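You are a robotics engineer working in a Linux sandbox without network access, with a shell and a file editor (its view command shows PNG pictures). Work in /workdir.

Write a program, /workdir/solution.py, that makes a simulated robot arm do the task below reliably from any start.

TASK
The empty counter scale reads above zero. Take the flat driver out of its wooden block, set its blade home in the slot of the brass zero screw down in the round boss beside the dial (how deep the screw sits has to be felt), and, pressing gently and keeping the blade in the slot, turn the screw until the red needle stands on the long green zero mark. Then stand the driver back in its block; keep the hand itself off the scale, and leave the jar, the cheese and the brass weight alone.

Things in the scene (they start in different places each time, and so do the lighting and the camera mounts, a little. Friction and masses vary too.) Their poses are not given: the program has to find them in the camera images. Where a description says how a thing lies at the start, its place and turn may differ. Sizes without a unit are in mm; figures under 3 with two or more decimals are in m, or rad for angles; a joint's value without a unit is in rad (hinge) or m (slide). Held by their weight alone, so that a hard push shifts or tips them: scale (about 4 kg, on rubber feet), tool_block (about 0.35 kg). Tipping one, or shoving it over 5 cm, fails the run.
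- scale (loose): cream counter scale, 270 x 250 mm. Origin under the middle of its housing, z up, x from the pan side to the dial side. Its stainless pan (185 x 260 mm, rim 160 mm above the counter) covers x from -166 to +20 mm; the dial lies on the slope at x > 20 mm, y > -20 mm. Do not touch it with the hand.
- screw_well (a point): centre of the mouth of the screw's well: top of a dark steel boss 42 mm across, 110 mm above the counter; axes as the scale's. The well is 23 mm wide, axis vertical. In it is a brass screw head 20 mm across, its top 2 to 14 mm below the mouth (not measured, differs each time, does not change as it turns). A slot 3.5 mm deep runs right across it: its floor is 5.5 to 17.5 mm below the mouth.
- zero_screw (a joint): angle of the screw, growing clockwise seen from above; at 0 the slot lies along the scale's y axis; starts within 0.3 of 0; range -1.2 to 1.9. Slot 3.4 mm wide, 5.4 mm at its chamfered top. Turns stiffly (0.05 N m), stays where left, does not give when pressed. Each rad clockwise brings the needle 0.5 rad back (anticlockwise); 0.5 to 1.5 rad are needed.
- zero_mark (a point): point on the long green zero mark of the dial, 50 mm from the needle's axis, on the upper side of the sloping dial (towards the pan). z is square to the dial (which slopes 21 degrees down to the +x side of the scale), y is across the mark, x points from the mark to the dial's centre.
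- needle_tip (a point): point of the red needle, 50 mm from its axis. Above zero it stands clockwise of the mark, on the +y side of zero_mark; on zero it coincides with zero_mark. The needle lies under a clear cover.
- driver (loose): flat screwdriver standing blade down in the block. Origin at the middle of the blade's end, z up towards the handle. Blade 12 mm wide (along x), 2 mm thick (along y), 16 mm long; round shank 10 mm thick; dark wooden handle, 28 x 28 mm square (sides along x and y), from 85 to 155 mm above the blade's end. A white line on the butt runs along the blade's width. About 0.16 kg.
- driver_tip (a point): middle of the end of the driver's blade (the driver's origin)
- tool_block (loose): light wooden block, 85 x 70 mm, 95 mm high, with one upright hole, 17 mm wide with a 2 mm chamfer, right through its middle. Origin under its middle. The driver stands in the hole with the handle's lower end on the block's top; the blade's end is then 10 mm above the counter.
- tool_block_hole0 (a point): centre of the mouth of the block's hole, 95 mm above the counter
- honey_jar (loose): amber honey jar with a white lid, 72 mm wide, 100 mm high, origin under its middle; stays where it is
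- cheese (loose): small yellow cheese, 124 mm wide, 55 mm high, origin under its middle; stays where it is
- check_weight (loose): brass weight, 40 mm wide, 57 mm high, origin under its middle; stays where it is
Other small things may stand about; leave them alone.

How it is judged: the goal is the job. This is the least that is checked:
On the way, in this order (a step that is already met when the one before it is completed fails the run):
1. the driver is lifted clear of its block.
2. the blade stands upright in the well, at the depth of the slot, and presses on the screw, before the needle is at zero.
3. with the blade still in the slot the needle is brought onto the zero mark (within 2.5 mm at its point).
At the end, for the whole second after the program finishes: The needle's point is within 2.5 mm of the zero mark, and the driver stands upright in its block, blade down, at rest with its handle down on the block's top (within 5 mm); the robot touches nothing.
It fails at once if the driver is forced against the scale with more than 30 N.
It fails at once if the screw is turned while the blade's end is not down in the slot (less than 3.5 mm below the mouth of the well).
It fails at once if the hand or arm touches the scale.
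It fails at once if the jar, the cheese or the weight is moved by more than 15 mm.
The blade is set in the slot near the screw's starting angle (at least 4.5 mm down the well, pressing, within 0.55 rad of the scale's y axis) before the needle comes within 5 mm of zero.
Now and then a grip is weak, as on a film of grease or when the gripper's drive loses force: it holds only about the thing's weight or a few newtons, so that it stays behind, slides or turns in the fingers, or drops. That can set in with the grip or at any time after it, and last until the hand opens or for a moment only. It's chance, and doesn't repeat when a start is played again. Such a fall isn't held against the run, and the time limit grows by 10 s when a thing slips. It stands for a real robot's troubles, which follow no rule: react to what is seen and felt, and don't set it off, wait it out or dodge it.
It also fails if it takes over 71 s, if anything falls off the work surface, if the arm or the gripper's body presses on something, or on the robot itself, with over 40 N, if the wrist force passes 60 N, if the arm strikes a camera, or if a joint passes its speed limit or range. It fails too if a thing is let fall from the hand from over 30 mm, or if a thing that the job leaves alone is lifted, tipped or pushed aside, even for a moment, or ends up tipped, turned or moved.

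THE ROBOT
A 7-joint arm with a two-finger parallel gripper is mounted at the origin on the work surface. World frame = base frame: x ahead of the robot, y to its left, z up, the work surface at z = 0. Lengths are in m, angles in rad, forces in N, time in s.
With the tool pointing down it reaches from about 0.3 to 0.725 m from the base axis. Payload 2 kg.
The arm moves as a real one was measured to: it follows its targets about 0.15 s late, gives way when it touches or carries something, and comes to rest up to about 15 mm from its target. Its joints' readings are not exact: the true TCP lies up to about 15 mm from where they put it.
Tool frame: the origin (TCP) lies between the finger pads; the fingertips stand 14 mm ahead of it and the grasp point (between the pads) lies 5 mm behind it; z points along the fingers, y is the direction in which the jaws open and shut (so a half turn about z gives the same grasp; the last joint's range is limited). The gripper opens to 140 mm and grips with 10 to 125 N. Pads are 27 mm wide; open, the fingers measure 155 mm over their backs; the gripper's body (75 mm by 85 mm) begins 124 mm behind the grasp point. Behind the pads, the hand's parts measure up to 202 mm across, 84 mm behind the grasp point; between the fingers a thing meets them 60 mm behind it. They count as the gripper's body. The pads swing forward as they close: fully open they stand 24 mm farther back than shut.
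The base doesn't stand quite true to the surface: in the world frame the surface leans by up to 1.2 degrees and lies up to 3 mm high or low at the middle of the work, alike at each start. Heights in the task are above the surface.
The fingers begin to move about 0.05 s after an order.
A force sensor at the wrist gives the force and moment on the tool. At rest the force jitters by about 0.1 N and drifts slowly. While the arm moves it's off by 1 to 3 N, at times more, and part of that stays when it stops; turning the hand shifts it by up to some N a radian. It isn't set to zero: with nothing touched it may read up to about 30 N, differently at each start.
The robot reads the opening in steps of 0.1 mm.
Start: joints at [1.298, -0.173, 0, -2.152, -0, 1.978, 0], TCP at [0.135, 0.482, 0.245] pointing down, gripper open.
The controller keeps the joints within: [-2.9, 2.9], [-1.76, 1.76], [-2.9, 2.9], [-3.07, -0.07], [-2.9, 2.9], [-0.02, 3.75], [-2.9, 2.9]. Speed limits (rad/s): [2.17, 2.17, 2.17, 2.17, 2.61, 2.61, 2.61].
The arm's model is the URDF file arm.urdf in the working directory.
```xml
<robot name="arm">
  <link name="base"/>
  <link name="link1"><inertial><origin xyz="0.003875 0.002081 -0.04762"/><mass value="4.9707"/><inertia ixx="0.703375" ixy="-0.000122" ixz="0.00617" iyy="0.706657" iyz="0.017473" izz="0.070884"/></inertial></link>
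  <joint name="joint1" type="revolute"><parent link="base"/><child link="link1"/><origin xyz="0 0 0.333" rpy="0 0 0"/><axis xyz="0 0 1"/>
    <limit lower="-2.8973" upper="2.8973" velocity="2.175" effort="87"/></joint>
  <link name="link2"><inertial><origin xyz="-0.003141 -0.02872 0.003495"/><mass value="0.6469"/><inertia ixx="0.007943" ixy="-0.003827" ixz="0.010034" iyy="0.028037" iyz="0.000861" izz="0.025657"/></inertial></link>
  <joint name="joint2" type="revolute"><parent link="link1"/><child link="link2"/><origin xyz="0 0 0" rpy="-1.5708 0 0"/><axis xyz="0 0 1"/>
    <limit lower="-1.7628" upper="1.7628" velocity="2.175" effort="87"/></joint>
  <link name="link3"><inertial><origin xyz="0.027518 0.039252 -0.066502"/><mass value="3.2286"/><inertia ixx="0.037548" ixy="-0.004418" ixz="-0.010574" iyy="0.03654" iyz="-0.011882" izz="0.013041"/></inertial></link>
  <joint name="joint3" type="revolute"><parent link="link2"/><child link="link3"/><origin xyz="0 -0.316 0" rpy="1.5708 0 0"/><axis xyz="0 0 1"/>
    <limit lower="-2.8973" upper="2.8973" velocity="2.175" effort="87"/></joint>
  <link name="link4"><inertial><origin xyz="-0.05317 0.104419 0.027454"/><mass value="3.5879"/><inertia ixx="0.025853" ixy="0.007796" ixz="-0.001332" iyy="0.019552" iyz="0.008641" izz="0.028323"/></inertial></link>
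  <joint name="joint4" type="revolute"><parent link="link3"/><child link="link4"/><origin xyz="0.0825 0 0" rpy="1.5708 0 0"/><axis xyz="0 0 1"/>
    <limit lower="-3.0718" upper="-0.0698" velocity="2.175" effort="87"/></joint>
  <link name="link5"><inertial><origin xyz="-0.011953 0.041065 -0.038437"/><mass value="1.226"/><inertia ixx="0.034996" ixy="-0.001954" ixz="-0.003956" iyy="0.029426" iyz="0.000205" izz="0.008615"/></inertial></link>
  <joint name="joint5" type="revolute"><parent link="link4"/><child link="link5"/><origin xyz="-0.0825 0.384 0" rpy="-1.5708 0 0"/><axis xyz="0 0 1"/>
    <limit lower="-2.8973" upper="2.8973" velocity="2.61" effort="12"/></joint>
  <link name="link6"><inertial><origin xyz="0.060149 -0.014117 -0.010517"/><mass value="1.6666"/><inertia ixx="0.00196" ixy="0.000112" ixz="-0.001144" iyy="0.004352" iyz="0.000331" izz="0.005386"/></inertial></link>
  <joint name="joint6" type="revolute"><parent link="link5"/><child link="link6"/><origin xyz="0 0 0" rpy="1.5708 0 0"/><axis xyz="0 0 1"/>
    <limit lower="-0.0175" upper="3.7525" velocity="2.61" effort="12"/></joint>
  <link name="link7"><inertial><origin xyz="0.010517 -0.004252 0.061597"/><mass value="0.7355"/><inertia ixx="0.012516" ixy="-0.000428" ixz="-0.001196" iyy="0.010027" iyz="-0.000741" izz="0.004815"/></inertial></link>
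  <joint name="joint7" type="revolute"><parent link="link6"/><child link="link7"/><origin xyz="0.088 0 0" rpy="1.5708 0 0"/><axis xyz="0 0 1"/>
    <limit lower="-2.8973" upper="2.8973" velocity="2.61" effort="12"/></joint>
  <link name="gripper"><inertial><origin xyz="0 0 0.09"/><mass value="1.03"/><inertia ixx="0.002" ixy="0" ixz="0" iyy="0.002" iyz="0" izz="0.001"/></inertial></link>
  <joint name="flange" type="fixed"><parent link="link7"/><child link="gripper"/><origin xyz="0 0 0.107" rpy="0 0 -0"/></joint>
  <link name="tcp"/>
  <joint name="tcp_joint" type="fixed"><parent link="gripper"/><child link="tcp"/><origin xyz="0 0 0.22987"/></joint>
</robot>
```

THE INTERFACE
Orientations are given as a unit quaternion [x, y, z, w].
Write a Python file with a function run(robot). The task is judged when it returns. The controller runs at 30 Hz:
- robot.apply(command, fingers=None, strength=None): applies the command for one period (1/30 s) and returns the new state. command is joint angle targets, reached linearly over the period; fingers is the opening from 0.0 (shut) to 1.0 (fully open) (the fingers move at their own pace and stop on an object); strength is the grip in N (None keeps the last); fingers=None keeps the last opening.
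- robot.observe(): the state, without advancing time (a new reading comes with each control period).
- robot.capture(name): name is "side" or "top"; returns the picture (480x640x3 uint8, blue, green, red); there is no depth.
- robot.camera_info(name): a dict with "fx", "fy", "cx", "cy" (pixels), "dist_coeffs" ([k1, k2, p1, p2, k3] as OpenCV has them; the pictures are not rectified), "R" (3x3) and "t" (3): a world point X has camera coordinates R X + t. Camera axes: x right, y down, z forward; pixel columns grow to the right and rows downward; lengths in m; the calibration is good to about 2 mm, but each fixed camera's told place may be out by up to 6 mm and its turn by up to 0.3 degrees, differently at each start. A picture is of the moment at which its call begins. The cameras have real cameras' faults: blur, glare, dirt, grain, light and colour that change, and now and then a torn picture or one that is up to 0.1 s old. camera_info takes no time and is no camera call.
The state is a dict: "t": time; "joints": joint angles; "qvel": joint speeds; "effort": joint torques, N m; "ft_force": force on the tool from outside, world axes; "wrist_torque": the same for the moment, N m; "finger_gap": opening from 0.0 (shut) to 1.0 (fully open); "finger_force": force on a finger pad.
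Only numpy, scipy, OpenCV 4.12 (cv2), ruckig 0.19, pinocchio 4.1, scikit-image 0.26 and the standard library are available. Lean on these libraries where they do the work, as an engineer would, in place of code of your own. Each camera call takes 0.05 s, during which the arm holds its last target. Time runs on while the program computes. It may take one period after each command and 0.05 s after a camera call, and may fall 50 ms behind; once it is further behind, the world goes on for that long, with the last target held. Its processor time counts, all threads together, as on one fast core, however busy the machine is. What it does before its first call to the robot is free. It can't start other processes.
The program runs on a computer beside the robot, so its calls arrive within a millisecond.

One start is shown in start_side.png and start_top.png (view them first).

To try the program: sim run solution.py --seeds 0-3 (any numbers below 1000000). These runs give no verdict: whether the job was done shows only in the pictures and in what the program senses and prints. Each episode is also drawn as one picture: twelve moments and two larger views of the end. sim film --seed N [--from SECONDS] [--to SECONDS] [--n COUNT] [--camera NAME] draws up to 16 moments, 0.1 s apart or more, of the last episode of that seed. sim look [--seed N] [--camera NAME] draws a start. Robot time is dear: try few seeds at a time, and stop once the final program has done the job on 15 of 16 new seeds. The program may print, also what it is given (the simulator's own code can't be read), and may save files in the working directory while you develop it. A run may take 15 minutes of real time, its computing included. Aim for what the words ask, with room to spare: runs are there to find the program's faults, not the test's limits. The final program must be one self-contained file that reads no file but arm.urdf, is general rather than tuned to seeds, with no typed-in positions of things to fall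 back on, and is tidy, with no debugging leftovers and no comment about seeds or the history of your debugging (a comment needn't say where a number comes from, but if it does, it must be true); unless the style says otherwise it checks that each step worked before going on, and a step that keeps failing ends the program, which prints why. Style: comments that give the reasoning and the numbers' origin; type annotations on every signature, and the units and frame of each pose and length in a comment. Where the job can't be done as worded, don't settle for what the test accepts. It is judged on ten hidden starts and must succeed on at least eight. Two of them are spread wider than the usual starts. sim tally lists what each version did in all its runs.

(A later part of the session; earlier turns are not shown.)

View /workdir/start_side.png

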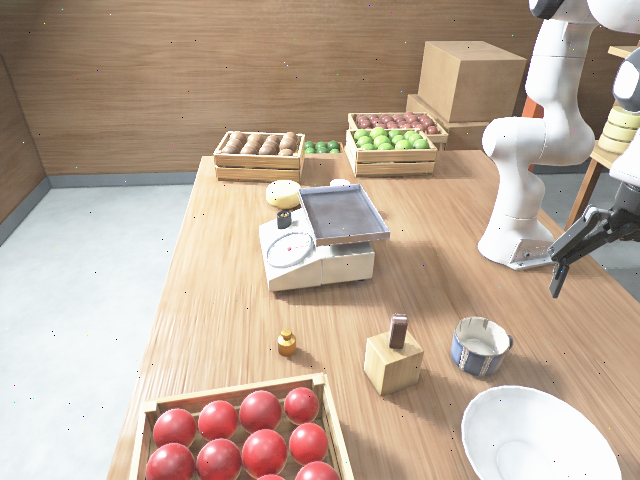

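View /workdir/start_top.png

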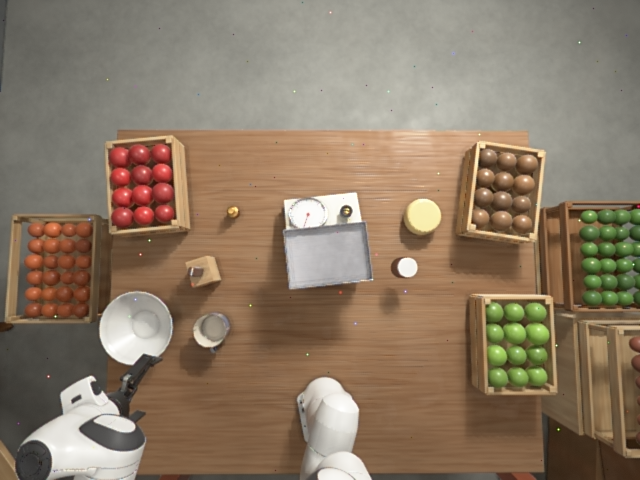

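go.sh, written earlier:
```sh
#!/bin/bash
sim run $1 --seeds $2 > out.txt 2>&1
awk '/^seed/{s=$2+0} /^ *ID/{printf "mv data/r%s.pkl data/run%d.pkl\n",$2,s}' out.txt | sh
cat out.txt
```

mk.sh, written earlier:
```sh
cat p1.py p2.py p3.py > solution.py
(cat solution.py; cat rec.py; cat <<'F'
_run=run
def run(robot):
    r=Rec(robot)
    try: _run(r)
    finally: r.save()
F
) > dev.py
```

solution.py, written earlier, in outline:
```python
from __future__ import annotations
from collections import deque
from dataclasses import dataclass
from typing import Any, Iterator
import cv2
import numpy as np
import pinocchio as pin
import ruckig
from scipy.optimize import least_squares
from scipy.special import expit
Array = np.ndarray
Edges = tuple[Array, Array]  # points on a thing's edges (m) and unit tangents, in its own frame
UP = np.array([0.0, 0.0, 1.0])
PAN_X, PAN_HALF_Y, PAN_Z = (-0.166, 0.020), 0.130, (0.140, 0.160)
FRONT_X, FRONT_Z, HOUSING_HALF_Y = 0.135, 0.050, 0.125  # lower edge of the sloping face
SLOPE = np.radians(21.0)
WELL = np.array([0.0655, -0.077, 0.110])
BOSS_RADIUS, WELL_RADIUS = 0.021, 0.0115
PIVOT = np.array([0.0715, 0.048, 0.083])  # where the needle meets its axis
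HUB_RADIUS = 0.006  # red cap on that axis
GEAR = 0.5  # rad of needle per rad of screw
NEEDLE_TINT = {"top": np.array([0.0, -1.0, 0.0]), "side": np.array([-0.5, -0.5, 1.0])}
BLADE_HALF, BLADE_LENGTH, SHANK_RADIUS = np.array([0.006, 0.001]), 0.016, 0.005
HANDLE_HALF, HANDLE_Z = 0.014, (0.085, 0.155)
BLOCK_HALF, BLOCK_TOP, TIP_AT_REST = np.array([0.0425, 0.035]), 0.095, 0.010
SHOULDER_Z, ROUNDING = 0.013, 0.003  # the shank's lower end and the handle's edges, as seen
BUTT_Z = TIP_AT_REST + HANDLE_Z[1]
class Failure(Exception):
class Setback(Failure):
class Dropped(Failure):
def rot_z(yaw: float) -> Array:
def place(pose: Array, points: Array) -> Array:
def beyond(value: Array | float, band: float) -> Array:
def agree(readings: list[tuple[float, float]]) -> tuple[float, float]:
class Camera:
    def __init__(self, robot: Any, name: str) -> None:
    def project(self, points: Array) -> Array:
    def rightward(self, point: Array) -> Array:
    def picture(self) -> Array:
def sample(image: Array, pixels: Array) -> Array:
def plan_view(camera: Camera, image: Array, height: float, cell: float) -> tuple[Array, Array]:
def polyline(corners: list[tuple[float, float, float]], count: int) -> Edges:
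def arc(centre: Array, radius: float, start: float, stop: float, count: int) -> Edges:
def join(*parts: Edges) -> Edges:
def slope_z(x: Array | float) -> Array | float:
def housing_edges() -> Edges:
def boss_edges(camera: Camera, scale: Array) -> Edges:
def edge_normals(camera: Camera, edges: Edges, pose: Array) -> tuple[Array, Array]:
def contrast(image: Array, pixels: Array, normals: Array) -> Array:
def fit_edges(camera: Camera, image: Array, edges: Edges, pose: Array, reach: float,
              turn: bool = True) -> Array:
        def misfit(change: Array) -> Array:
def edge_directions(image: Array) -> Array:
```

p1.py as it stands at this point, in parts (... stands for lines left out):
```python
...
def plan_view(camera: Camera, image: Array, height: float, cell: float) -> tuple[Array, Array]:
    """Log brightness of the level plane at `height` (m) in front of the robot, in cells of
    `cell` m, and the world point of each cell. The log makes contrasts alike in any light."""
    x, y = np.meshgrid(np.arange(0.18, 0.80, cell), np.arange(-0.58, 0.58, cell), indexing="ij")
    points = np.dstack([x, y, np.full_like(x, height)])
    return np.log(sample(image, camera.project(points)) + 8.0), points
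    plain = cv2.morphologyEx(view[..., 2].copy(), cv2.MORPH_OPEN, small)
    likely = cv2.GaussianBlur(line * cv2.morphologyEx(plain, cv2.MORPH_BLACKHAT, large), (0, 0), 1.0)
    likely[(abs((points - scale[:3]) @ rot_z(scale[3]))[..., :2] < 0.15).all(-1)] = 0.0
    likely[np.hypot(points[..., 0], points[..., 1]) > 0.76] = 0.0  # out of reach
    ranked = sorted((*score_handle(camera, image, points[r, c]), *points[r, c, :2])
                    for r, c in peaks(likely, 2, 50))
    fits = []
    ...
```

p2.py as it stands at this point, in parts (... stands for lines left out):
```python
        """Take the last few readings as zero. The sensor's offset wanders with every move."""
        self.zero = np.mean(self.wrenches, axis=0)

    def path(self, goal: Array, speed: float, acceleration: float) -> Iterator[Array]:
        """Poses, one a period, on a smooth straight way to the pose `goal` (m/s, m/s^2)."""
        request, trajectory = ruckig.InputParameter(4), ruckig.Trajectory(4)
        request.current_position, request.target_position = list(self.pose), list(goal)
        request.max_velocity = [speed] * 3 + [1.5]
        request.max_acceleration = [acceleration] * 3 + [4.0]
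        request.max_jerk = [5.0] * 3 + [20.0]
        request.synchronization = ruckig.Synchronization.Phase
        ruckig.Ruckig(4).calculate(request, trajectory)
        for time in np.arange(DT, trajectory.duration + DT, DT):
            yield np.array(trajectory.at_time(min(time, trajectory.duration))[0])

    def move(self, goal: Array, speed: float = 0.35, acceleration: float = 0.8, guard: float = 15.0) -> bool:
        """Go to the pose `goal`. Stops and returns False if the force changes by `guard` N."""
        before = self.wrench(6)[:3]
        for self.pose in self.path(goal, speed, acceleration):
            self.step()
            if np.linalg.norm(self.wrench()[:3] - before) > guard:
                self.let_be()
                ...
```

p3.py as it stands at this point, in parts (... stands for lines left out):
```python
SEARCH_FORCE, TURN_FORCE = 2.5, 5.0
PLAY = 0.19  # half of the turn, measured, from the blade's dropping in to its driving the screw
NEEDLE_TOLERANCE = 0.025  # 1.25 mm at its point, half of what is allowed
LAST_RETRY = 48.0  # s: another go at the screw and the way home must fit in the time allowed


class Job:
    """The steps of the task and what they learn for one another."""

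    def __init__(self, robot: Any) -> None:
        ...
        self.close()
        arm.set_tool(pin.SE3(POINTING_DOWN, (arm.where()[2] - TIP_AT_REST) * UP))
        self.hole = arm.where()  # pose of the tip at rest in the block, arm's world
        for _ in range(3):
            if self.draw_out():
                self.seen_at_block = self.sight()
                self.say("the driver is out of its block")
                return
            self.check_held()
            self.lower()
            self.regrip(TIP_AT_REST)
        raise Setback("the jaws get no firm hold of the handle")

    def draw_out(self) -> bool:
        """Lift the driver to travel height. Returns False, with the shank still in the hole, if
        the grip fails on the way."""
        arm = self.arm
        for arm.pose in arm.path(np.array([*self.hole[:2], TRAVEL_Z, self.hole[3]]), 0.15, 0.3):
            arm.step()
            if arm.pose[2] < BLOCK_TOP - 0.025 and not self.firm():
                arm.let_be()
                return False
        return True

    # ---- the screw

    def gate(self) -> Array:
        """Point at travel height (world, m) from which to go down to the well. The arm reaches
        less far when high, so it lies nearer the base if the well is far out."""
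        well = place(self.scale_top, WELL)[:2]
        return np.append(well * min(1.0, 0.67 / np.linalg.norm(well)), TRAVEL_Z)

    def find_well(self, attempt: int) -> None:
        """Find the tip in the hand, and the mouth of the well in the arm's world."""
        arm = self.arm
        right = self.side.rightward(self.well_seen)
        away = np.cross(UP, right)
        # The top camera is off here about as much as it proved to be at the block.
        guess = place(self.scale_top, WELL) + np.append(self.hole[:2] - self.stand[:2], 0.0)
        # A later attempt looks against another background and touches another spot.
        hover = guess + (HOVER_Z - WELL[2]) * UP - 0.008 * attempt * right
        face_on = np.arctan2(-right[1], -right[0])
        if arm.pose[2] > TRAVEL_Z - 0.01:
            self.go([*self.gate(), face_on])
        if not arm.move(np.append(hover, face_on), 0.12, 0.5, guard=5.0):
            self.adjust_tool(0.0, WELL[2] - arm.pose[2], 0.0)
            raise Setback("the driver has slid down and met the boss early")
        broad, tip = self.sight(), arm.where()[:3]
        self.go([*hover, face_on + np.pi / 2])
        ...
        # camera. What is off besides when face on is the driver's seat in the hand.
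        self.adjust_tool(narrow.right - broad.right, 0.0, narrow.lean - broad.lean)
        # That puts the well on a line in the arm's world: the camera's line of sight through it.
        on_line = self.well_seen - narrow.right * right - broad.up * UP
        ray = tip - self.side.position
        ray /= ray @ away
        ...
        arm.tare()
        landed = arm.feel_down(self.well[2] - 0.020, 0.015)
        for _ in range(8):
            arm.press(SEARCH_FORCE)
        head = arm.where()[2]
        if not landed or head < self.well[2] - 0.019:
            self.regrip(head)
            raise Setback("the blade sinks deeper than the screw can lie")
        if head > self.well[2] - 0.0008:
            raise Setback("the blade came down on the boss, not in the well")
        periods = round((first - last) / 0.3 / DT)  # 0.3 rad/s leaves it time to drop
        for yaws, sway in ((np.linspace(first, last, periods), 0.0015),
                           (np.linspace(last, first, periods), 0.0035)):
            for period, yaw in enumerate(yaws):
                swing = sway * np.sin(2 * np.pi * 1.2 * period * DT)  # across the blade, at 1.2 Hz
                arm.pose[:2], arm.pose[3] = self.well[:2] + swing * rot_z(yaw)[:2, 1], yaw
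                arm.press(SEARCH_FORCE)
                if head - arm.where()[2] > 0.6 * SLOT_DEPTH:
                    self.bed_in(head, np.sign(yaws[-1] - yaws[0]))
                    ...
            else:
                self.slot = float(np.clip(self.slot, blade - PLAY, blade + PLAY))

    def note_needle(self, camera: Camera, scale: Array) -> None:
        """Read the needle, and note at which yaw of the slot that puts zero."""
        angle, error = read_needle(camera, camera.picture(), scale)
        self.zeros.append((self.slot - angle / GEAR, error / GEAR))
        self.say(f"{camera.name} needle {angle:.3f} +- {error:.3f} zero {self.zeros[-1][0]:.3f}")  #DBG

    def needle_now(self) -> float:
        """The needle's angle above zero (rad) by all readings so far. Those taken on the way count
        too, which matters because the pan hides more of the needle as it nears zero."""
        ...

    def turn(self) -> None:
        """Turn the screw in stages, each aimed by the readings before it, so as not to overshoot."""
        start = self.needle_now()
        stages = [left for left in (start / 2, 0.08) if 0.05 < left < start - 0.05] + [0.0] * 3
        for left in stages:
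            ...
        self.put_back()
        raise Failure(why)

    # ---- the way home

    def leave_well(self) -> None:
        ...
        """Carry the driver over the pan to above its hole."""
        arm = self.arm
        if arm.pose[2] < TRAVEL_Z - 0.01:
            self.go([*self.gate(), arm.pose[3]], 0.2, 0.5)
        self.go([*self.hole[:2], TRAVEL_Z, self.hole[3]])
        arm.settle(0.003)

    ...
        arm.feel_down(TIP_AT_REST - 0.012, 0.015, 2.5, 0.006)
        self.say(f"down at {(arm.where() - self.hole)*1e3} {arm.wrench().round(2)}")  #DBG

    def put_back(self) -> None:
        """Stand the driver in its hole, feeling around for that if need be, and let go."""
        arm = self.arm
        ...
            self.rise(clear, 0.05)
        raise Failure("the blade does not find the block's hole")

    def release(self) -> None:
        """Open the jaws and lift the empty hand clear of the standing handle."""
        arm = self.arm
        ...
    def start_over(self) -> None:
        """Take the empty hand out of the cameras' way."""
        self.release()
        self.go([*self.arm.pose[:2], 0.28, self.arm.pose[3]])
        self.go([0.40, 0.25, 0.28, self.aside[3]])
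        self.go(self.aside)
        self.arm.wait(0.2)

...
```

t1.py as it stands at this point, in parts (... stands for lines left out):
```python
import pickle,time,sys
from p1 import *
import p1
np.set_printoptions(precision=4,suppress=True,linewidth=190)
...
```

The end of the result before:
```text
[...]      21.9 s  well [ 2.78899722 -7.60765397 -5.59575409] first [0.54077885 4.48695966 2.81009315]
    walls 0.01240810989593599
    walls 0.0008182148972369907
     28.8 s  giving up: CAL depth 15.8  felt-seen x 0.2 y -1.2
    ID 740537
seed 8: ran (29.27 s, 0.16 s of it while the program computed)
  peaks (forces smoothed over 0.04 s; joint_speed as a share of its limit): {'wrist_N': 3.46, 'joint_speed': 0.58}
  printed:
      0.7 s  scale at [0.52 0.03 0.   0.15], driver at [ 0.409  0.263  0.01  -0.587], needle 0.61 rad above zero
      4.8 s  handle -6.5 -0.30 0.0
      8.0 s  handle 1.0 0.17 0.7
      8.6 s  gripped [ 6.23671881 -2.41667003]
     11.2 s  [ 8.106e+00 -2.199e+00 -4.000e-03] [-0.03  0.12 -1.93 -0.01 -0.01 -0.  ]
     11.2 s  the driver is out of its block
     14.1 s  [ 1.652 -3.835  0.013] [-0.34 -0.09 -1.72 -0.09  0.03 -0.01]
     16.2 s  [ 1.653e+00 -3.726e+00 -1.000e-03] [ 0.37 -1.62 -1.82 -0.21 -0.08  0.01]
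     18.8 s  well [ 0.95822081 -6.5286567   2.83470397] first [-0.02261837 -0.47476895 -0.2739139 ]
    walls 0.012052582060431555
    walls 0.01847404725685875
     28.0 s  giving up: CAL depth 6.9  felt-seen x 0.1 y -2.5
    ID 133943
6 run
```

```bash
cd /workdir; export OMP_NUM_THREADS=1 OPENBLAS_NUM_THREADS=1; cat > t5.py <<'E'
from t1 import R
from solution import *
import pickle
F=pickle.load(open('data/fit.pkl','rb'));O=[];acc=[]
for n in range(24):
    r=R(n);side=Camera(r,'side');im=side.picture();ss=F[n][1];sb=fit_edges(side,im,boss_edges(side,ss),ss,.002,False);w=place(sb,WELL);rt=side.rightward(w)
    a,b=np.meshgrid(np.linspace(-.04,.04,400),np.linspace(.04,-.08,600));o=sample(im,side.project(w+a[...,None]*rt+b[...,None]*UP));acc.append(o)
    if n in(1,7,8,16):O.append(o)
O.append(np.mean(acc,0))
for o in O:
    for z in(0,):
      for rad in(.0115,.021):
        t=np.linspace(0,6.28,30)
        for x,y in zip(rad*np.cos(t),rad*np.sin(t)*.59):cv2.circle(o,(int(200+x*5000),int(200-y*5000)),1,(0,0,255),-1)
cv2.imwrite('pics/a.png',np.hstack(O).astype('u1'))
E
python3 t5.py; python3 pl.py 11 20 27
```

View /workdir/pics/a.png

View /workdir/pics/p.png

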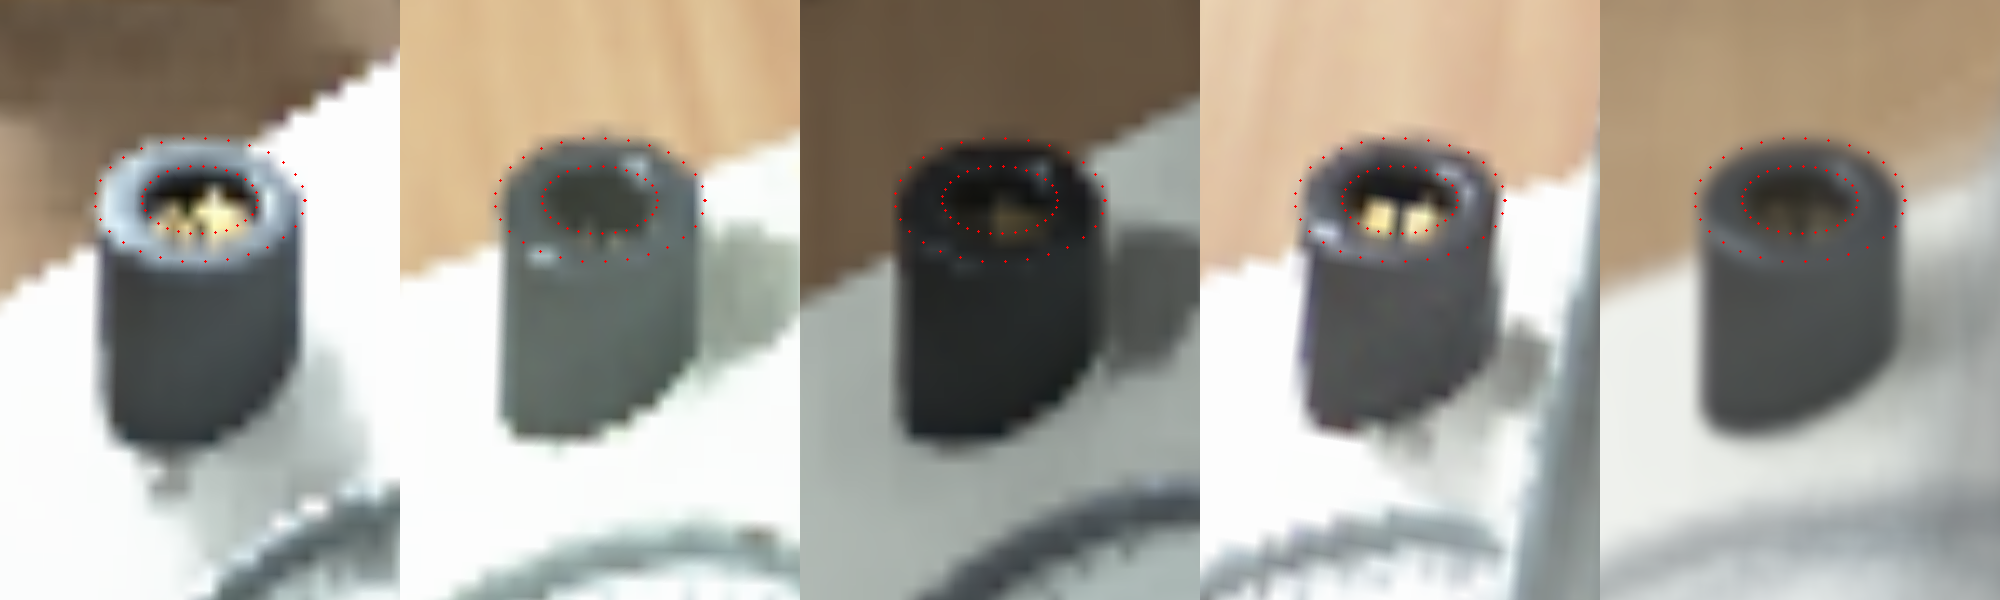

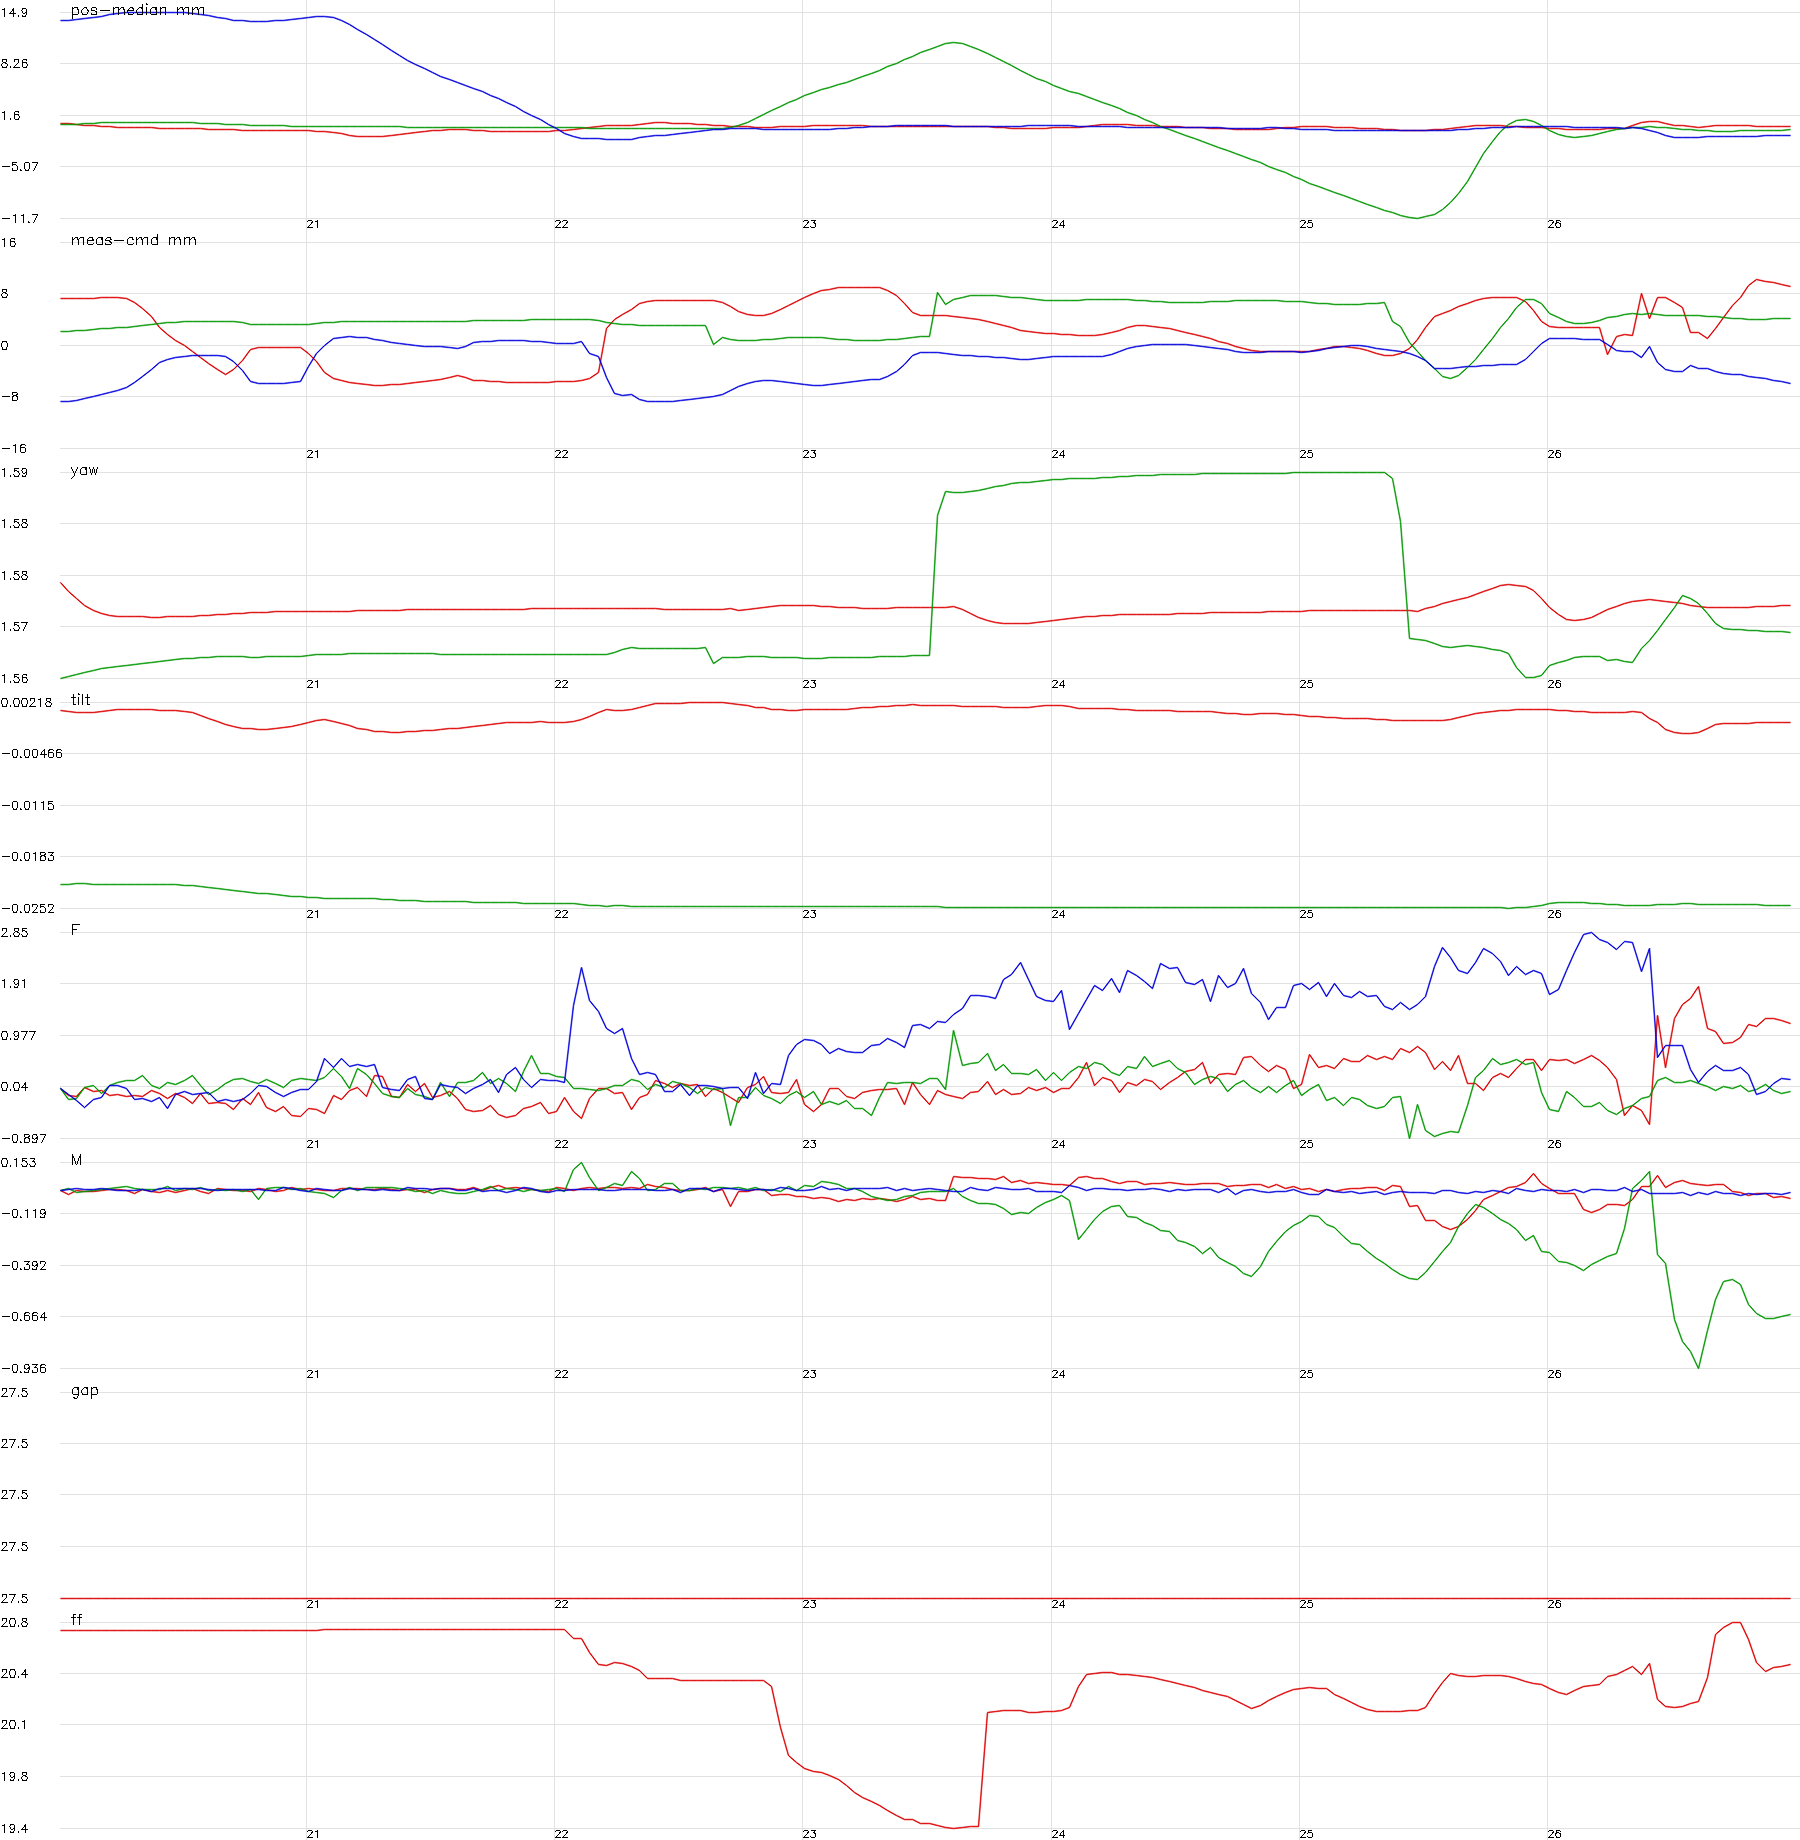

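```bash
cd /workdir; export OMP_NUM_THREADS=1 OPENBLAS_NUM_THREADS=1; python3 - <<'E'
def rep(s,a,b):
    assert a in s,a
    return s.replace(a,b)
s=open('p1.py').read()
s=rep(s,"np.arange(0.18, 0.80, cell)","np.arange(0.10, 0.86, cell)")
s=rep(s,'''    likely[np.hypot(points[..., 0], points[..., 1]) > 0.76] = 0.0  # out of reach
''','''    distance = np.hypot(points[..., 0], points[..., 1])
    likely[(distance < 0.27) | (distance > 0.76)] = 0.0  # out of the arm's reach
''')
open('p1.py','w').write(s)
s=open('p2.py').read()
a=s.index("    def path(");b=s.index("    def move(")
s=s[:a]+'''    def path(self, goal: Array, speed: float, acceleration: float) -> Iterator[Array]:
        """Poses, one a period, on a smooth way to the pose `goal` (m/s, m/s^2). It is planned in
        radius and bearing, so that a long move swings around the base instead of past it."""
        ends = [[np.hypot(x, y), np.arctan2(y, x), z, yaw] for x, y, z, yaw in (self.pose, goal)]
        per_metre = np.array([1.0, 1.0 / max(ends[0][0], ends[1][0]), 1.0])
        request, trajectory = ruckig.InputParameter(4), ruckig.Trajectory(4)
        request.current_position, request.target_position = ends
        request.max_velocity = [*speed * per_metre, 1.5]
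        request.max_acceleration = [*acceleration * per_metre, 4.0]
        request.max_jerk = [*5.0 * per_metre, 20.0]
        request.synchronization = ruckig.Synchronization.Phase
        ruckig.Ruckig(4).calculate(request, trajectory)
        for time in np.arange(DT, trajectory.duration + DT, DT):
            radius, bearing, z, yaw = trajectory.at_time(min(time, trajectory.duration))[0]
            yield np.array([radius * np.cos(bearing), radius * np.sin(bearing), z, yaw])

'''+s[b:]
open('p2.py','w').write(s)
s=open('p3.py').read()
s=rep(s,"LAST_RETRY = 48.0  # s: another go at the screw and the way home must fit in the time allowed",
"""LAST_RETRY = 45.0  # s: another go at the screw and the way home take 25 of the 71 s allowed
WELL_BEYOND = 0.002  # the well's walls, when touched, lay this much farther off than they looked""")
s=rep(s,'''class Job:
''','''def gate(point: Array) -> Array:
    """The place at travel height (world, m) from which to go down to `point`. The arm reaches
    less far when high, so it lies nearer the base if the point is far out."""
    return np.append(point[:2] * min(1.0, 0.68 / np.linalg.norm(point[:2])), TRAVEL_Z)


class Job:
''')
a=s.index("    def gate(self)");b=s.index("    def find_well")
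s=s[:a]+s[b:]
s=s.replace("self.gate()","gate(place(self.scale_top, WELL))")
s=rep(s,"self.go([*gate(place(self.scale_top, WELL)), face_on])","self.go([*gate(guess), face_on])")
s=rep(s,"self.go([*gate(place(self.scale_top, WELL)), arm.pose[3]], 0.2, 0.5)","self.go([*gate(arm.pose), arm.pose[3]], 0.2, 0.5)")
s=rep(s,"self.go([*self.hole[:2], TRAVEL_Z, self.hole[3]])","self.go([*gate(self.hole), self.hole[3]])")
s=rep(s,"guard=6.0","guard=8.0")
a=s.index("        for _ in range(3):\n            if self.draw_out()");b=s.index("    # ---- the screw")
s=s[:a]+'''        for _ in range(3):
            if self.draw_out():
                self.seen_at_block = self.sight()
                slid = self.slide_at_block()
                if self.firm() and abs(slid) < 0.011:
                    self.say("the driver is out of its block")
                    return
                self.adjust_tool(0.0, slid, 0.0)
                self.find_hole()
            self.lower()
            self.regrip(TIP_AT_REST)
        raise Setback("the jaws get no firm hold of the handle")

    def draw_out(self) -> bool:
        """Lift the driver to travel height. Returns False, with the shank still in the hole, if
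        the grip fails early on the way."""
        arm = self.arm
        above = np.append(gate(self.hole), self.hole[3])
        straight_up = np.allclose(above[:2], self.hole[:2])
        clear = np.array([*self.hole[:2], BLOCK_TOP + 0.025, self.hole[3]])
        for arm.pose in arm.path(above if straight_up else clear, 0.15, 0.3):
            arm.step()
            if arm.pose[2] < BLOCK_TOP - 0.035 and not self.firm():
                arm.let_be()
                arm.settle(0.002)
                self.check_held()
                return False
        self.go(above, 0.15, 0.3)
        return True

    def slide_at_block(self) -> float:
        """How much higher in the hand (m) the driver is seen than it was gripped, to within about
        5 mm. What is farther off looks higher too, so the known error in place is taken out."""
        if self.seen_at_block is None:
            return 0.0
        ray = self.arm.pose[:3] - self.side.position
        farther = (self.stand_seen - self.hole)[:2] @ ray[:2] / (ray[:2] @ ray[:2])
        self.say(f"slide {(self.seen_at_block.up + farther * ray[2]) * 1e3:.1f}")  #DBG
        return self.seen_at_block.up + farther * ray[2]

'''+s[b:]
s=rep(s,'''0.12, 0.5, guard=5.0):
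            self.adjust_tool(0.0, WELL[2] - arm.pose[2], 0.0)
            raise Setback("the driver has slid down and met the boss early")''','''0.12, 0.5, guard=8.0):
            self.rise(arm.pose[2] + 0.02)
            self.adjust_tool(0.0, -0.025, 0.0)
            raise Setback("the blade met the scale early, so the driver must have slid down")''')
s=rep(s,"narrow.right * right - broad.up * UP","narrow.right * right - broad.up * UP + WELL_BEYOND * away")
s=rep(s,'''                arm.press(SEARCH_FORCE)
                if head -''','''                if not self.firm():
                    self.regrip(head)
                    raise Setback("the grip failed during the search for the slot")
                arm.press(SEARCH_FORCE)
                if head -''')
s=rep(s,'''        periods = round(''','''        if not self.firm():
            self.regrip(head)
            for _ in range(12):
                arm.press(SEARCH_FORCE)
            head = arm.where()[2]
        periods = round(''')
a=s.index("    def note_needle");b=s.index("    def needle_now")
s=s[:a]+'''    def note_needle(self, camera: Camera, scale: Array) -> tuple[float, float]:
        """Read the needle, and note at which yaw of the slot that puts zero. Returns the reading
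        and its standard error (rad)."""
        angle, error = read_needle(camera, camera.picture(), scale)
        self.zeros.append((self.slot - angle / GEAR, error / GEAR))
        self.say(f"{camera.name} needle {angle:.3f} +- {error:.3f} zero {self.zeros[-1][0]:.3f}")  #DBG
        return angle, error

'''+s[b:]
a=s.index("        start = self.needle_now()");b=s.index("    # ---- the way home")
s=s[:a]+'''        start, first_slot = self.needle_now(), self.slot
        stages = [left for left in (start / 2, 0.08) if 0.05 < left < start - 0.05] + [0.0] * 3
        for left in stages:
            turn = (self.needle_now() - left) / GEAR
            self.twist(self.slot - turn - np.sign(turn) * PLAY)
            angle, error = self.note_needle(self.side, self.scale_side)
            if (first_slot - self.slot) * GEAR > 0.2 and error < 0.03 and angle > start - 0.05:
                self.needle, self.slot = start, None
                raise Setback("the needle does not follow the blade")
            # Going back means crossing the slot's play, which is less exact than going on.
            if left == 0.0 and -NEEDLE_TOLERANCE < self.needle_now() < NEEDLE_TOLERANCE / 2:
                break
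        self.twist(self.slot)  # off the slot's walls, so that lifting out does not drag the screw

    def zero_needle(self) -> None:
        """Bring the needle to zero, and carry the driver to above its block."""
        for attempt in range(4):
            try:
                self.find_well(attempt)
                self.seat()
                self.turn()
            except Setback as setback:
                why = str(setback)
                self.say(why)
                self.leave_well()
                continue
            self.leave_well()
            self.carry_home()
            self.note_needle(self.top, self.scale_top)  # the arm hid the dial from it until now
            why = f"the needle stands {self.needle_now() * 50:+.1f} mm from the mark"
            self.say(why)
            late = self.arm.state["t"] > LAST_RETRY
            if abs(self.needle_now()) < NEEDLE_TOLERANCE * (2.0 if late else 1.3):
                return
        self.carry_home()
        self.put_back()
        raise Failure(why)

'''+s[b:]
a=s.index("    def put_back");b=s.index("    def release")
s=s[:a]+'''    def find_hole(self) -> None:
        """Get the shank into the block's hole, feeling around for that if need be."""
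        arm = self.arm
        # The blade goes in if it is within 4 mm along its width and 6 mm across it (m, its frame).
        misses = sorted(((0.006 * i, 0.008 * j, 0.0) for i in range(-2, 3) for j in range(-1, 2)),
                        key=lambda miss: np.hypot(1.5 * miss[0], miss[1]))
        clear = BLOCK_TOP + 0.010
        for miss in misses:
            self.go([*place(self.hole, miss)[:2], clear, self.hole[3]], 0.15, 0.5)
            if self.enter_hole():
                return
            self.say("the blade has missed the hole")
            self.check_held()
            clear = max(arm.pose[2], BLOCK_TOP) + 0.004
            self.rise(clear, 0.05)
        raise Failure("the blade does not find the block's hole")

    def put_back(self) -> None:
        """From above the block, stand the driver in it and let go."""
        self.correct_for_slip()
        self.find_hole()
        self.lower()
        self.release()

'''+s[b:]
s=rep(s,'''        self.go([*self.arm.pose[:2], 0.28, self.arm.pose[3]])
        self.go([0.40, 0.25, 0.28, self.aside[3]])
''','')
open('p3.py','w').write(s)
E
sh mk.sh; python3 t1.py 2>&1 | tail -1; cat > t6.py <<'E'
from t1 import R
from solution import *
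import pickle
F=pickle.load(open('data/fit.pkl','rb'))
for n in range(24):
    r=R(n);c=Camera(r,'top');im=c.picture();s=find_scale(c,im);d=find_driver(c,im,s);print(n,np.abs(s-F[n][0]).max().round(3),np.abs(d-F[n][2]).max().round(3),end=' | ')
E
sed -i 's/^from p1 import \*/from solution import */; /^import p1/d' t1.py; python3 t6.py; ./go.sh dev.py 100-107 | grep -v -e drawn -e ID
```

```text
NameError: name 'DBG' is not defined
0 0.0 0.0 | 1 0.0 0.0 | 2 0.001 0.0 | 3 0.0 0.0 | 4 0.001 0.0 | 5 0.0 0.0 | 6 0.0 0.0 | 7 0.0 0.0 | 8 0.0 0.0 | 9 0.0 0.0 | 10 0.001 0.0 | 11 0.0 0.0 | 12 0.0 0.0 | 13 0.0 0.0 | 14 0.0 0.0 | 15 0.0 0.0 | 16 0.0 0.0 | 17 0.0 0.0 | 18 0.0 0.0 | 19 0.001 0.0 | 20 0.0 0.0 | 21 0.003 0.0 | 22 0.0 0.0 | 23 0.0 0.0 | seed 100: ran (42.46 s, 0.54 s of it while the program computed)
  peaks (forces smoothed over 0.04 s; joint_speed as a share of its limit): {'wrist_N': 3.72, 'joint_speed': 0.58}
  printed:
      1.0 s  scale at [ 0.555 -0.094  0.    -0.224], driver at [0.542 0.189 0.01  0.716], needle 0.46 rad above zero
      6.0 s  handle -5.8 -0.18 0.7
      9.0 s  handle -3.3 -0.23 0.0
      9.7 s  gripped [7.0335437  1.83731063]
    score 0.89
     12.4 s  [  3.699 -11.125  -0.031] [-0.   -0.03 -1.62 -0.01 -0.02 -0.  ]
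     12.4 s  slide -3.3
     12.4 s  the driver is out of its block
    score 0.87
     15.5 s  [-4.8900e+00 -1.1196e+01 -3.0000e-03] [-0.25  0.51 -1.48  0.03  0.05  0.02]
    score 0.88
     17.6 s  [-7.1570e+00 -1.0059e+01 -5.0000e-03] [ 0.65  0.23 -1.53 -0.03 -0.04 -0.04]
     20.0 s  well [-0.34553456 -6.96858941  2.42453167] first [0.0472098  2.37627417 1.19108805]
     25.0 s  the blade is in the slot, 9.5 mm down the well
     25.0 s  seated 3.6 [-1.40903589 -0.19940176] 0.205
     27.0 s  side needle 0.262 +- 0.015 zero 0.136
     28.4 s  side needle 0.056 +- 0.022 zero 0.186
     29.4 s  side needle 0.001 +- 0.021 zero 0.149
     34.1 s  top needle -0.023 +- 0.016 zero 0.198
     34.1 s  the needle stands -0.4 mm from the mark
    score 0.88
     34.6 s  [  2.529 -12.145  -0.036] [-0.54 -0.16  0.26 -0.    0.06  0.07]
     39.2 s  down at [ 0.13630107  0.20042396 -1.04946289 -0.0785552 ] [-1.16  0.44  5.8   0.05  0.38 -0.  ]
     40.9 s  likeness 0.97
     40.9 s  done
seed 101: ran (43.8 s, 0.85 s of it while the program computed)
  peaks (forces smoothed over 0.04 s; joint_speed as a share of its limit): {'wrist_N': 4.09, 'joint_speed': 0.57}
  printed:
      1.2 s  scale at [ 0.584 -0.006  0.     0.046], driver at [ 0.617 -0.252  0.01   0.239], needle 0.46 rad above zero
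      8.0 s  handle 4.3 0.31 0.7
     10.8 s  handle -7.8 -0.33 0.0
     11.9 s  gripped [-1.40411108 -8.66238139]
    score 0.89
     14.6 s  [-7.318 -1.411 -0.013] [-0.13  0.01 -2.35 -0.02  0.01  0.  ]
     14.6 s  slide 1.7
     14.6 s  the driver is out of its block
    score 0.88
     17.1 s  [-3.455 -2.481 -0.009] [-0.07 -0.02 -1.98  0.01 -0.    0.07]
    score 0.88
     19.2 s  [-4.441e+00 -2.534e+00  1.000e-03] [-1.03 -0.12 -2.35 -0.14 -0.17  0.  ]
     21.8 s  well [ -0.20711675 -13.03752903  -2.24897277] first [-0.0448762   4.2785018   2.43489843]
     26.9 s  the blade is in the slot, 10.6 mm down the well
     26.9 s  seated 3.7 [-0.08580229  0.26556482] 0.482
     28.9 s  side needle 0.230 +- 0.015 zero 0.474
     30.2 s  side needle 0.088 +- 0.015 zero 0.454
     31.3 s  side needle 0.001 +- 0.015 zero 0.458
     35.4 s  top needle -0.019 +- 0.018 zero 0.498
     35.4 s  the needle stands -0.2 mm from the mark
    score 0.88
     35.9 s  [-7.780e+00 -1.603e+00 -6.000e-03] [ 1.23  0.57 -0.2   0.1   0.33 -0.23]
     40.5 s  down at [ 0.33993395 -0.05445245 -0.2597367   0.19050749] [-1.16  0.57  4.22  0.12  0.41  0.  ]
     42.2 s  likeness 0.93
     42.2 s  done
seed 102: ran (43.76 s, 0.54 s of it while the program computed)
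  peaks (forces smoothed over 0.04 s; joint_speed as a share of its limit): {'wrist_N': 4.61, 'joint_speed': 0.57}
  printed:
      1.0 s  scale at [ 0.626 -0.044  0.    -0.089], driver at [ 0.466 -0.42   0.01   0.279], needle 0.42 rad above zero
      7.7 s  handle 14.0 0.23 0.0
     10.7 s  handle -4.7 -0.41 0.0
     11.5 s  gripped [-11.29679175  -9.00554268]
    score 0.95
     14.1 s  [-9.581  4.925 -0.026] [ 0.11  0.05 -1.62 -0.03 -0.01 -0.  ]
     14.1 s  slide 4.4
     14.1 s  the driver is out of its block
    score 0.90
     17.2 s  [-3.146  1.453 -0.018] [ 0.03 -0.1  -1.52 -0.01 -0.01  0.  ]
    score 0.93
     19.3 s  [-5.88   1.875  0.01 ] [-0.01 -0.29 -1.53 -0.05 -0.12  0.01]
     21.9 s  well [ -9.91135318 -17.08094645  -2.4751204 ] first [-0.27217068  6.3828946   3.47101557]
     26.2 s  the blade is in the slot, 6.5 mm down the well
     26.2 s  seated 3.5 [ 1.02253523 -0.14860691] 0.579
     28.2 s  side needle 0.248 +- 0.013 zero 0.499
     29.6 s  side needle 0.085 +- 0.016 zero 0.489
     30.6 s  side needle 0.004 +- 0.019 zero 0.485
     35.2 s  top needle -0.012 +- 0.017 zero 0.517
     35.2 s  the needle stands -0.1 mm from the mark
    score 0.93
     35.7 s  [-1.2196e+01  4.8420e+00  5.0000e-03] [ 0.14  0.08  0.01  0.06  0.29 -0.02]
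     40.6 s  down at [ 0.40276195  0.0809281  -0.21858584  1.04084737] [-1.68  0.38  6.15  0.2   0.55 -0.  ]
     42.3 s  likeness 0.95
     42.3 s  done
seed 103: ran (41.79 s, 0.71 s of it while the program computed)
  peaks (forces smoothed over 0.04 s; joint_speed as a share of its limit): {'wrist_N': 4.27, 'joint_speed': 0.57}
  printed:
      1.1 s  scale at [ 0.595 -0.065  0.     0.174], driver at [ 0.53   0.239  0.01  -0.176], needle 0.46 rad above zero
      6.0 s  handle -6.5 -0.31 0.0
      8.7 s  handle -13.0 -0.18 2.2
      9.7 s  gripped [  4.41885359 -13.67527005]
    score 0.88
     12.4 s  [  8.966 -10.301  -0.011] [-0.08 -0.03 -1.16 -0.02 -0.   -0.01]
     12.4 s  slide -1.0
     12.4 s  the driver is out of its block
    score 0.91
     15.5 s  [ -1.089 -11.655   0.016] [-0.1   0.01 -1.07 -0.03 -0.02 -0.01]
    score 0.89
     17.7 s  [-9.6800e-01 -1.0529e+01 -6.0000e-03] [ 0.42  0.68 -1.08  0.16 -0.22 -0.02]
     20.2 s  well [ -1.98096052 -19.26623372   3.10354266] first [ 0.02371916 -0.44206369 -0.2355906 ]
     24.1 s  the blade is in the slot, 5.6 mm down the well
     24.1 s  seated 3.5 [-1.00207235  1.08057725] 0.842
     26.2 s  side needle 0.246 +- 0.015 zero 0.808
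     27.6 s  side needle 0.085 +- 0.014 zero 0.797
     28.6 s  side needle -0.016 +- 0.017 zero 0.832
     33.4 s  top needle -0.019 +- 0.019 zero 0.838
     33.4 s  the needle stands -0.4 mm from the mark
    score 0.84
     33.9 s  [  9.238 -10.947  -0.039] [-0.43 -0.53  0.31 -0.34  0.06  0.04]
     38.5 s  down at [ 0.47452569 -0.37003419 -0.66474685 -0.38172116] [-0.67 -0.12  3.99 -0.14  0.28 -0.01]
     40.3 s  likeness 0.99
     40.3 s  done
seed 104: ran (40.94 s, 0.26 s of it while the program computed)
  peaks (forces smoothed over 0.04 s; joint_speed as a share of its limit): {'wrist_N': 4.15, 'joint_speed': 0.57}
  printed:
      0.8 s  scale at [ 0.568  0.031  0.    -0.179], driver at [0.424 0.273 0.01  0.437], needle 0.44 rad above zero
      5.2 s  handle -7.3 -0.21 0.0
      7.9 s  handle -10.8 -0.50 0.0
      8.6 s  gripped [11.74604067 -6.07095317]
    score 0.84
     11.3 s  [15.447 -5.959 -0.019] [ 0.41  0.25 -2.09 -0.   -0.01 -0.  ]
     11.3 s  slide -2.3
     11.3 s  the driver is out of its block
    score 0.90
     14.5 s  [ 8.508 -9.155 -0.014] [ 0.21  0.06 -1.69  0.01  0.05  0.02]
    score 0.83
     16.6 s  [ 6.45  -8.988 -0.014] [ 0.34  0.3  -1.89 -0.04 -0.14 -0.06]
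     19.0 s  well [  5.83995702 -14.08716299   3.18629473] first [-0.01618568  1.32212939  0.76481214]
     23.5 s  the blade is in the slot, 10.7 mm down the well
     23.5 s  seated 3.6 [0.41351305 0.51340946] 0.498
     25.5 s  side needle 0.225 +- 0.016 zero 0.487
     26.8 s  side needle 0.095 +- 0.013 zero 0.454
     27.9 s  side needle 0.004 +- 0.014 zero 0.455
     32.7 s  top needle 0.011 +- 0.015 zero 0.442
     32.7 s  the needle stands +0.1 mm from the mark
    score 0.81
     33.1 s  [14.964 -6.749 -0.03 ] [-0.29 -0.52 -0.2  -0.03  0.18  0.09]
     37.8 s  down at [ 0.11443503  0.06849565 -0.85771198 -0.01450991] [-0.77 -0.56  6.09 -0.33  0.51  0.  ]
     39.5 s  likeness 0.96
     39.5 s  done
seed 105: ran (43.04 s, 0.42 s of it while the program computed)
  peaks (forces smoothed over 0.04 s; joint_speed as a share of its limit): {'wrist_N': 4.47, 'joint_speed': 0.57}
  printed:
      0.9 s  scale at [0.61  0.013 0.    0.005], driver at [ 0.513 -0.307  0.01  -0.104], needle 0.63 rad above zero
      7.6 s  handle 8.0 0.28 3.7
      9.9 s  handle -19.0 -0.42 0.0
     11.1 s  gripped [ -9.18546025 -18.06760168]
    score 0.93
     13.8 s  [-2.286 -1.61  -0.   ] [-0.17 -0.22 -1.58 -0.02 -0.   -0.01]
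     13.8 s  slide 4.6
     13.8 s  the driver is out of its block
    score 0.91
     16.6 s  [ 1.818 -3.577 -0.012] [-0.2   0.02 -1.39 -0.03 -0.03 -0.01]
    score 0.93
     18.8 s  [ 1.218e+00 -3.862e+00  3.000e-03] [-0.95  0.65 -1.48  0.07 -0.1  -0.12]
     21.3 s  well [ -6.36228595 -20.25245466  -1.96887157] first [-0.02509971  2.54092384  1.47344323]
     25.1 s  the blade is in the slot, 9.6 mm down the well
     25.1 s  seated 3.5 [ 0.97662134 -1.45661924] 0.461
     27.4 s  side needle 0.331 +- 0.014 zero 0.427
     29.1 s  side needle 0.072 +- 0.018 zero 0.442
     30.1 s  side needle -0.001 +- 0.015 zero 0.431
     34.6 s  top needle 0.000 +- inf zero 0.429
     34.6 s  the needle stands -0.1 mm from the mark
    score 0.93
     35.0 s  [-2.594 -1.514  0.01 ] [ 1.44 -0.79 -0.09 -0.09  0.17  0.12]
     39.8 s  down at [ 0.10643248 -0.45182155 -0.03072145  0.07360408] [-0.32  0.38  3.33  0.18  0.15 -0.01]
     41.6 s  likeness 0.96
     41.6 s  done
seed 106: ran (42.03 s, 0.35 s of it while the program computed)
  peaks (forces smoothed over 0.04 s; joint_speed as a share of its limit): {'wrist_N': 4.92, 'joint_speed': 0.57}
  printed:
      0.8 s  scale at [ 0.537 -0.029  0.    -0.027], driver at [ 0.463  0.409  0.01  -0.581], needle 0.69 rad above zero
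      5.2 s  handle -7.3 -0.33 0.0
      8.2 s  handle 4.0 0.17 0.0
      9.1 s  gripped [ 8.62610163 -0.50240995]
    score 0.81
     11.7 s  [ 1.1929e+01 -1.1355e+01 -1.0000e-02] [ 0.34  0.02 -2.38 -0.02 -0.03 -0.  ]
     11.7 s  slide -5.4
     11.7 s  the driver is out of its block
    score 0.91
     15.3 s  [ -2.013 -10.833   0.021] [ 0.13  0.53 -2.05 -0.09  0.02  0.  ]
    score 0.87
     17.4 s  [-2.437 -8.161  0.016] [-0.66  0.96 -2.14 -0.14 -0.09 -0.02]
     20.0 s  well [ -0.44875763 -13.51896628   3.44046305] first [0.0649928  2.93963941 1.60007102]
     23.5 s  the blade is in the slot, 9.9 mm down the well
     23.5 s  seated 3.4 [1.40168479 1.79358329] 0.395
     25.9 s  side needle 0.332 +- 0.015 zero 0.419
     27.6 s  side needle 0.074 +- 0.016 zero 0.426
     28.6 s  side needle -0.031 +- 0.025 zero 0.478
     33.8 s  top needle -0.008 +- 0.020 zero 0.432
     33.8 s  the needle stands -0.3 mm from the mark
    score 0.83
     34.2 s  [ 1.1046e+01 -1.1043e+01 -1.1000e-02] [ 0.98 -0.45  0.48  0.06  0.11  0.05]
     38.8 s  down at [ 0.03701161  0.20893983  0.28682174 -0.26564306] [-1.23 -0.37  7.14 -0.1   0.42 -0.02]
     40.6 s  likeness 0.98
     40.6 s  done
seed 107: ran (43.88 s, 0.27 s of it while the program computed)
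  peaks (forces smoothed over 0.04 s; joint_speed as a share of its limit): {'wrist_N': 4.88, 'joint_speed': 0.57}
  printed:
      0.7 s  scale at [0.485 0.032 0.    0.121], driver at [ 0.336 -0.34   0.01   0.652], needle 0.47 rad above zero
      7.2 s  handle 4.3 0.24 0.0
     10.3 s  handle 2.5 0.08 2.2
     10.8 s  gripped [-4.69110986 -0.46246849]
    score 0.91
     13.5 s  [-9.939e+00 -2.445e+00 -3.000e-03] [-0.15 -0.06 -1.32 -0.02  0.01 -0.01]
     13.5 s  slide 3.4
     13.5 s  the driver is out of its block
    score 0.94
     16.6 s  [-2.87  -6.56  -0.012] [-0.39  0.19 -1.43  0.06  0.06 -0.04]
    score 0.97
     18.8 s  [-2.744 -6.997 -0.   ] [ 0.26  0.19 -1.75 -0.02 -0.14  0.07]
     21.5 s  well [ 1.72206219 -6.78620958 -2.29896918] first [0.43206488 4.69138079 2.69787923]
     26.3 s  the blade is in the slot, 6.2 mm down the well
     26.3 s  seated 3.7 [-0.58099162  0.05833759] 0.499
     28.4 s  side needle 0.266 +- 0.013 zero 0.436
     29.8 s  side needle 0.083 +- 0.014 zero 0.430
     30.8 s  side needle 0.001 +- 0.013 zero 0.429
     35.5 s  top needle -0.012 +- 0.016 zero 0.456
     35.5 s  the needle stands -0.2 mm from the mark
    score 0.90
     36.0 s  [-1.0385e+01 -1.8150e+00  5.0000e-03] [-0.76 -0.61 -0.12 -0.08  0.28 -0.14]
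     40.6 s  down at [ 0.21427826 -0.3219674   0.60804145  0.70917404] [-1.54  1.13  7.96  0.52  0.54  0.04]
     42.4 s  likeness 0.99
     42.4 s  done
8 run
```

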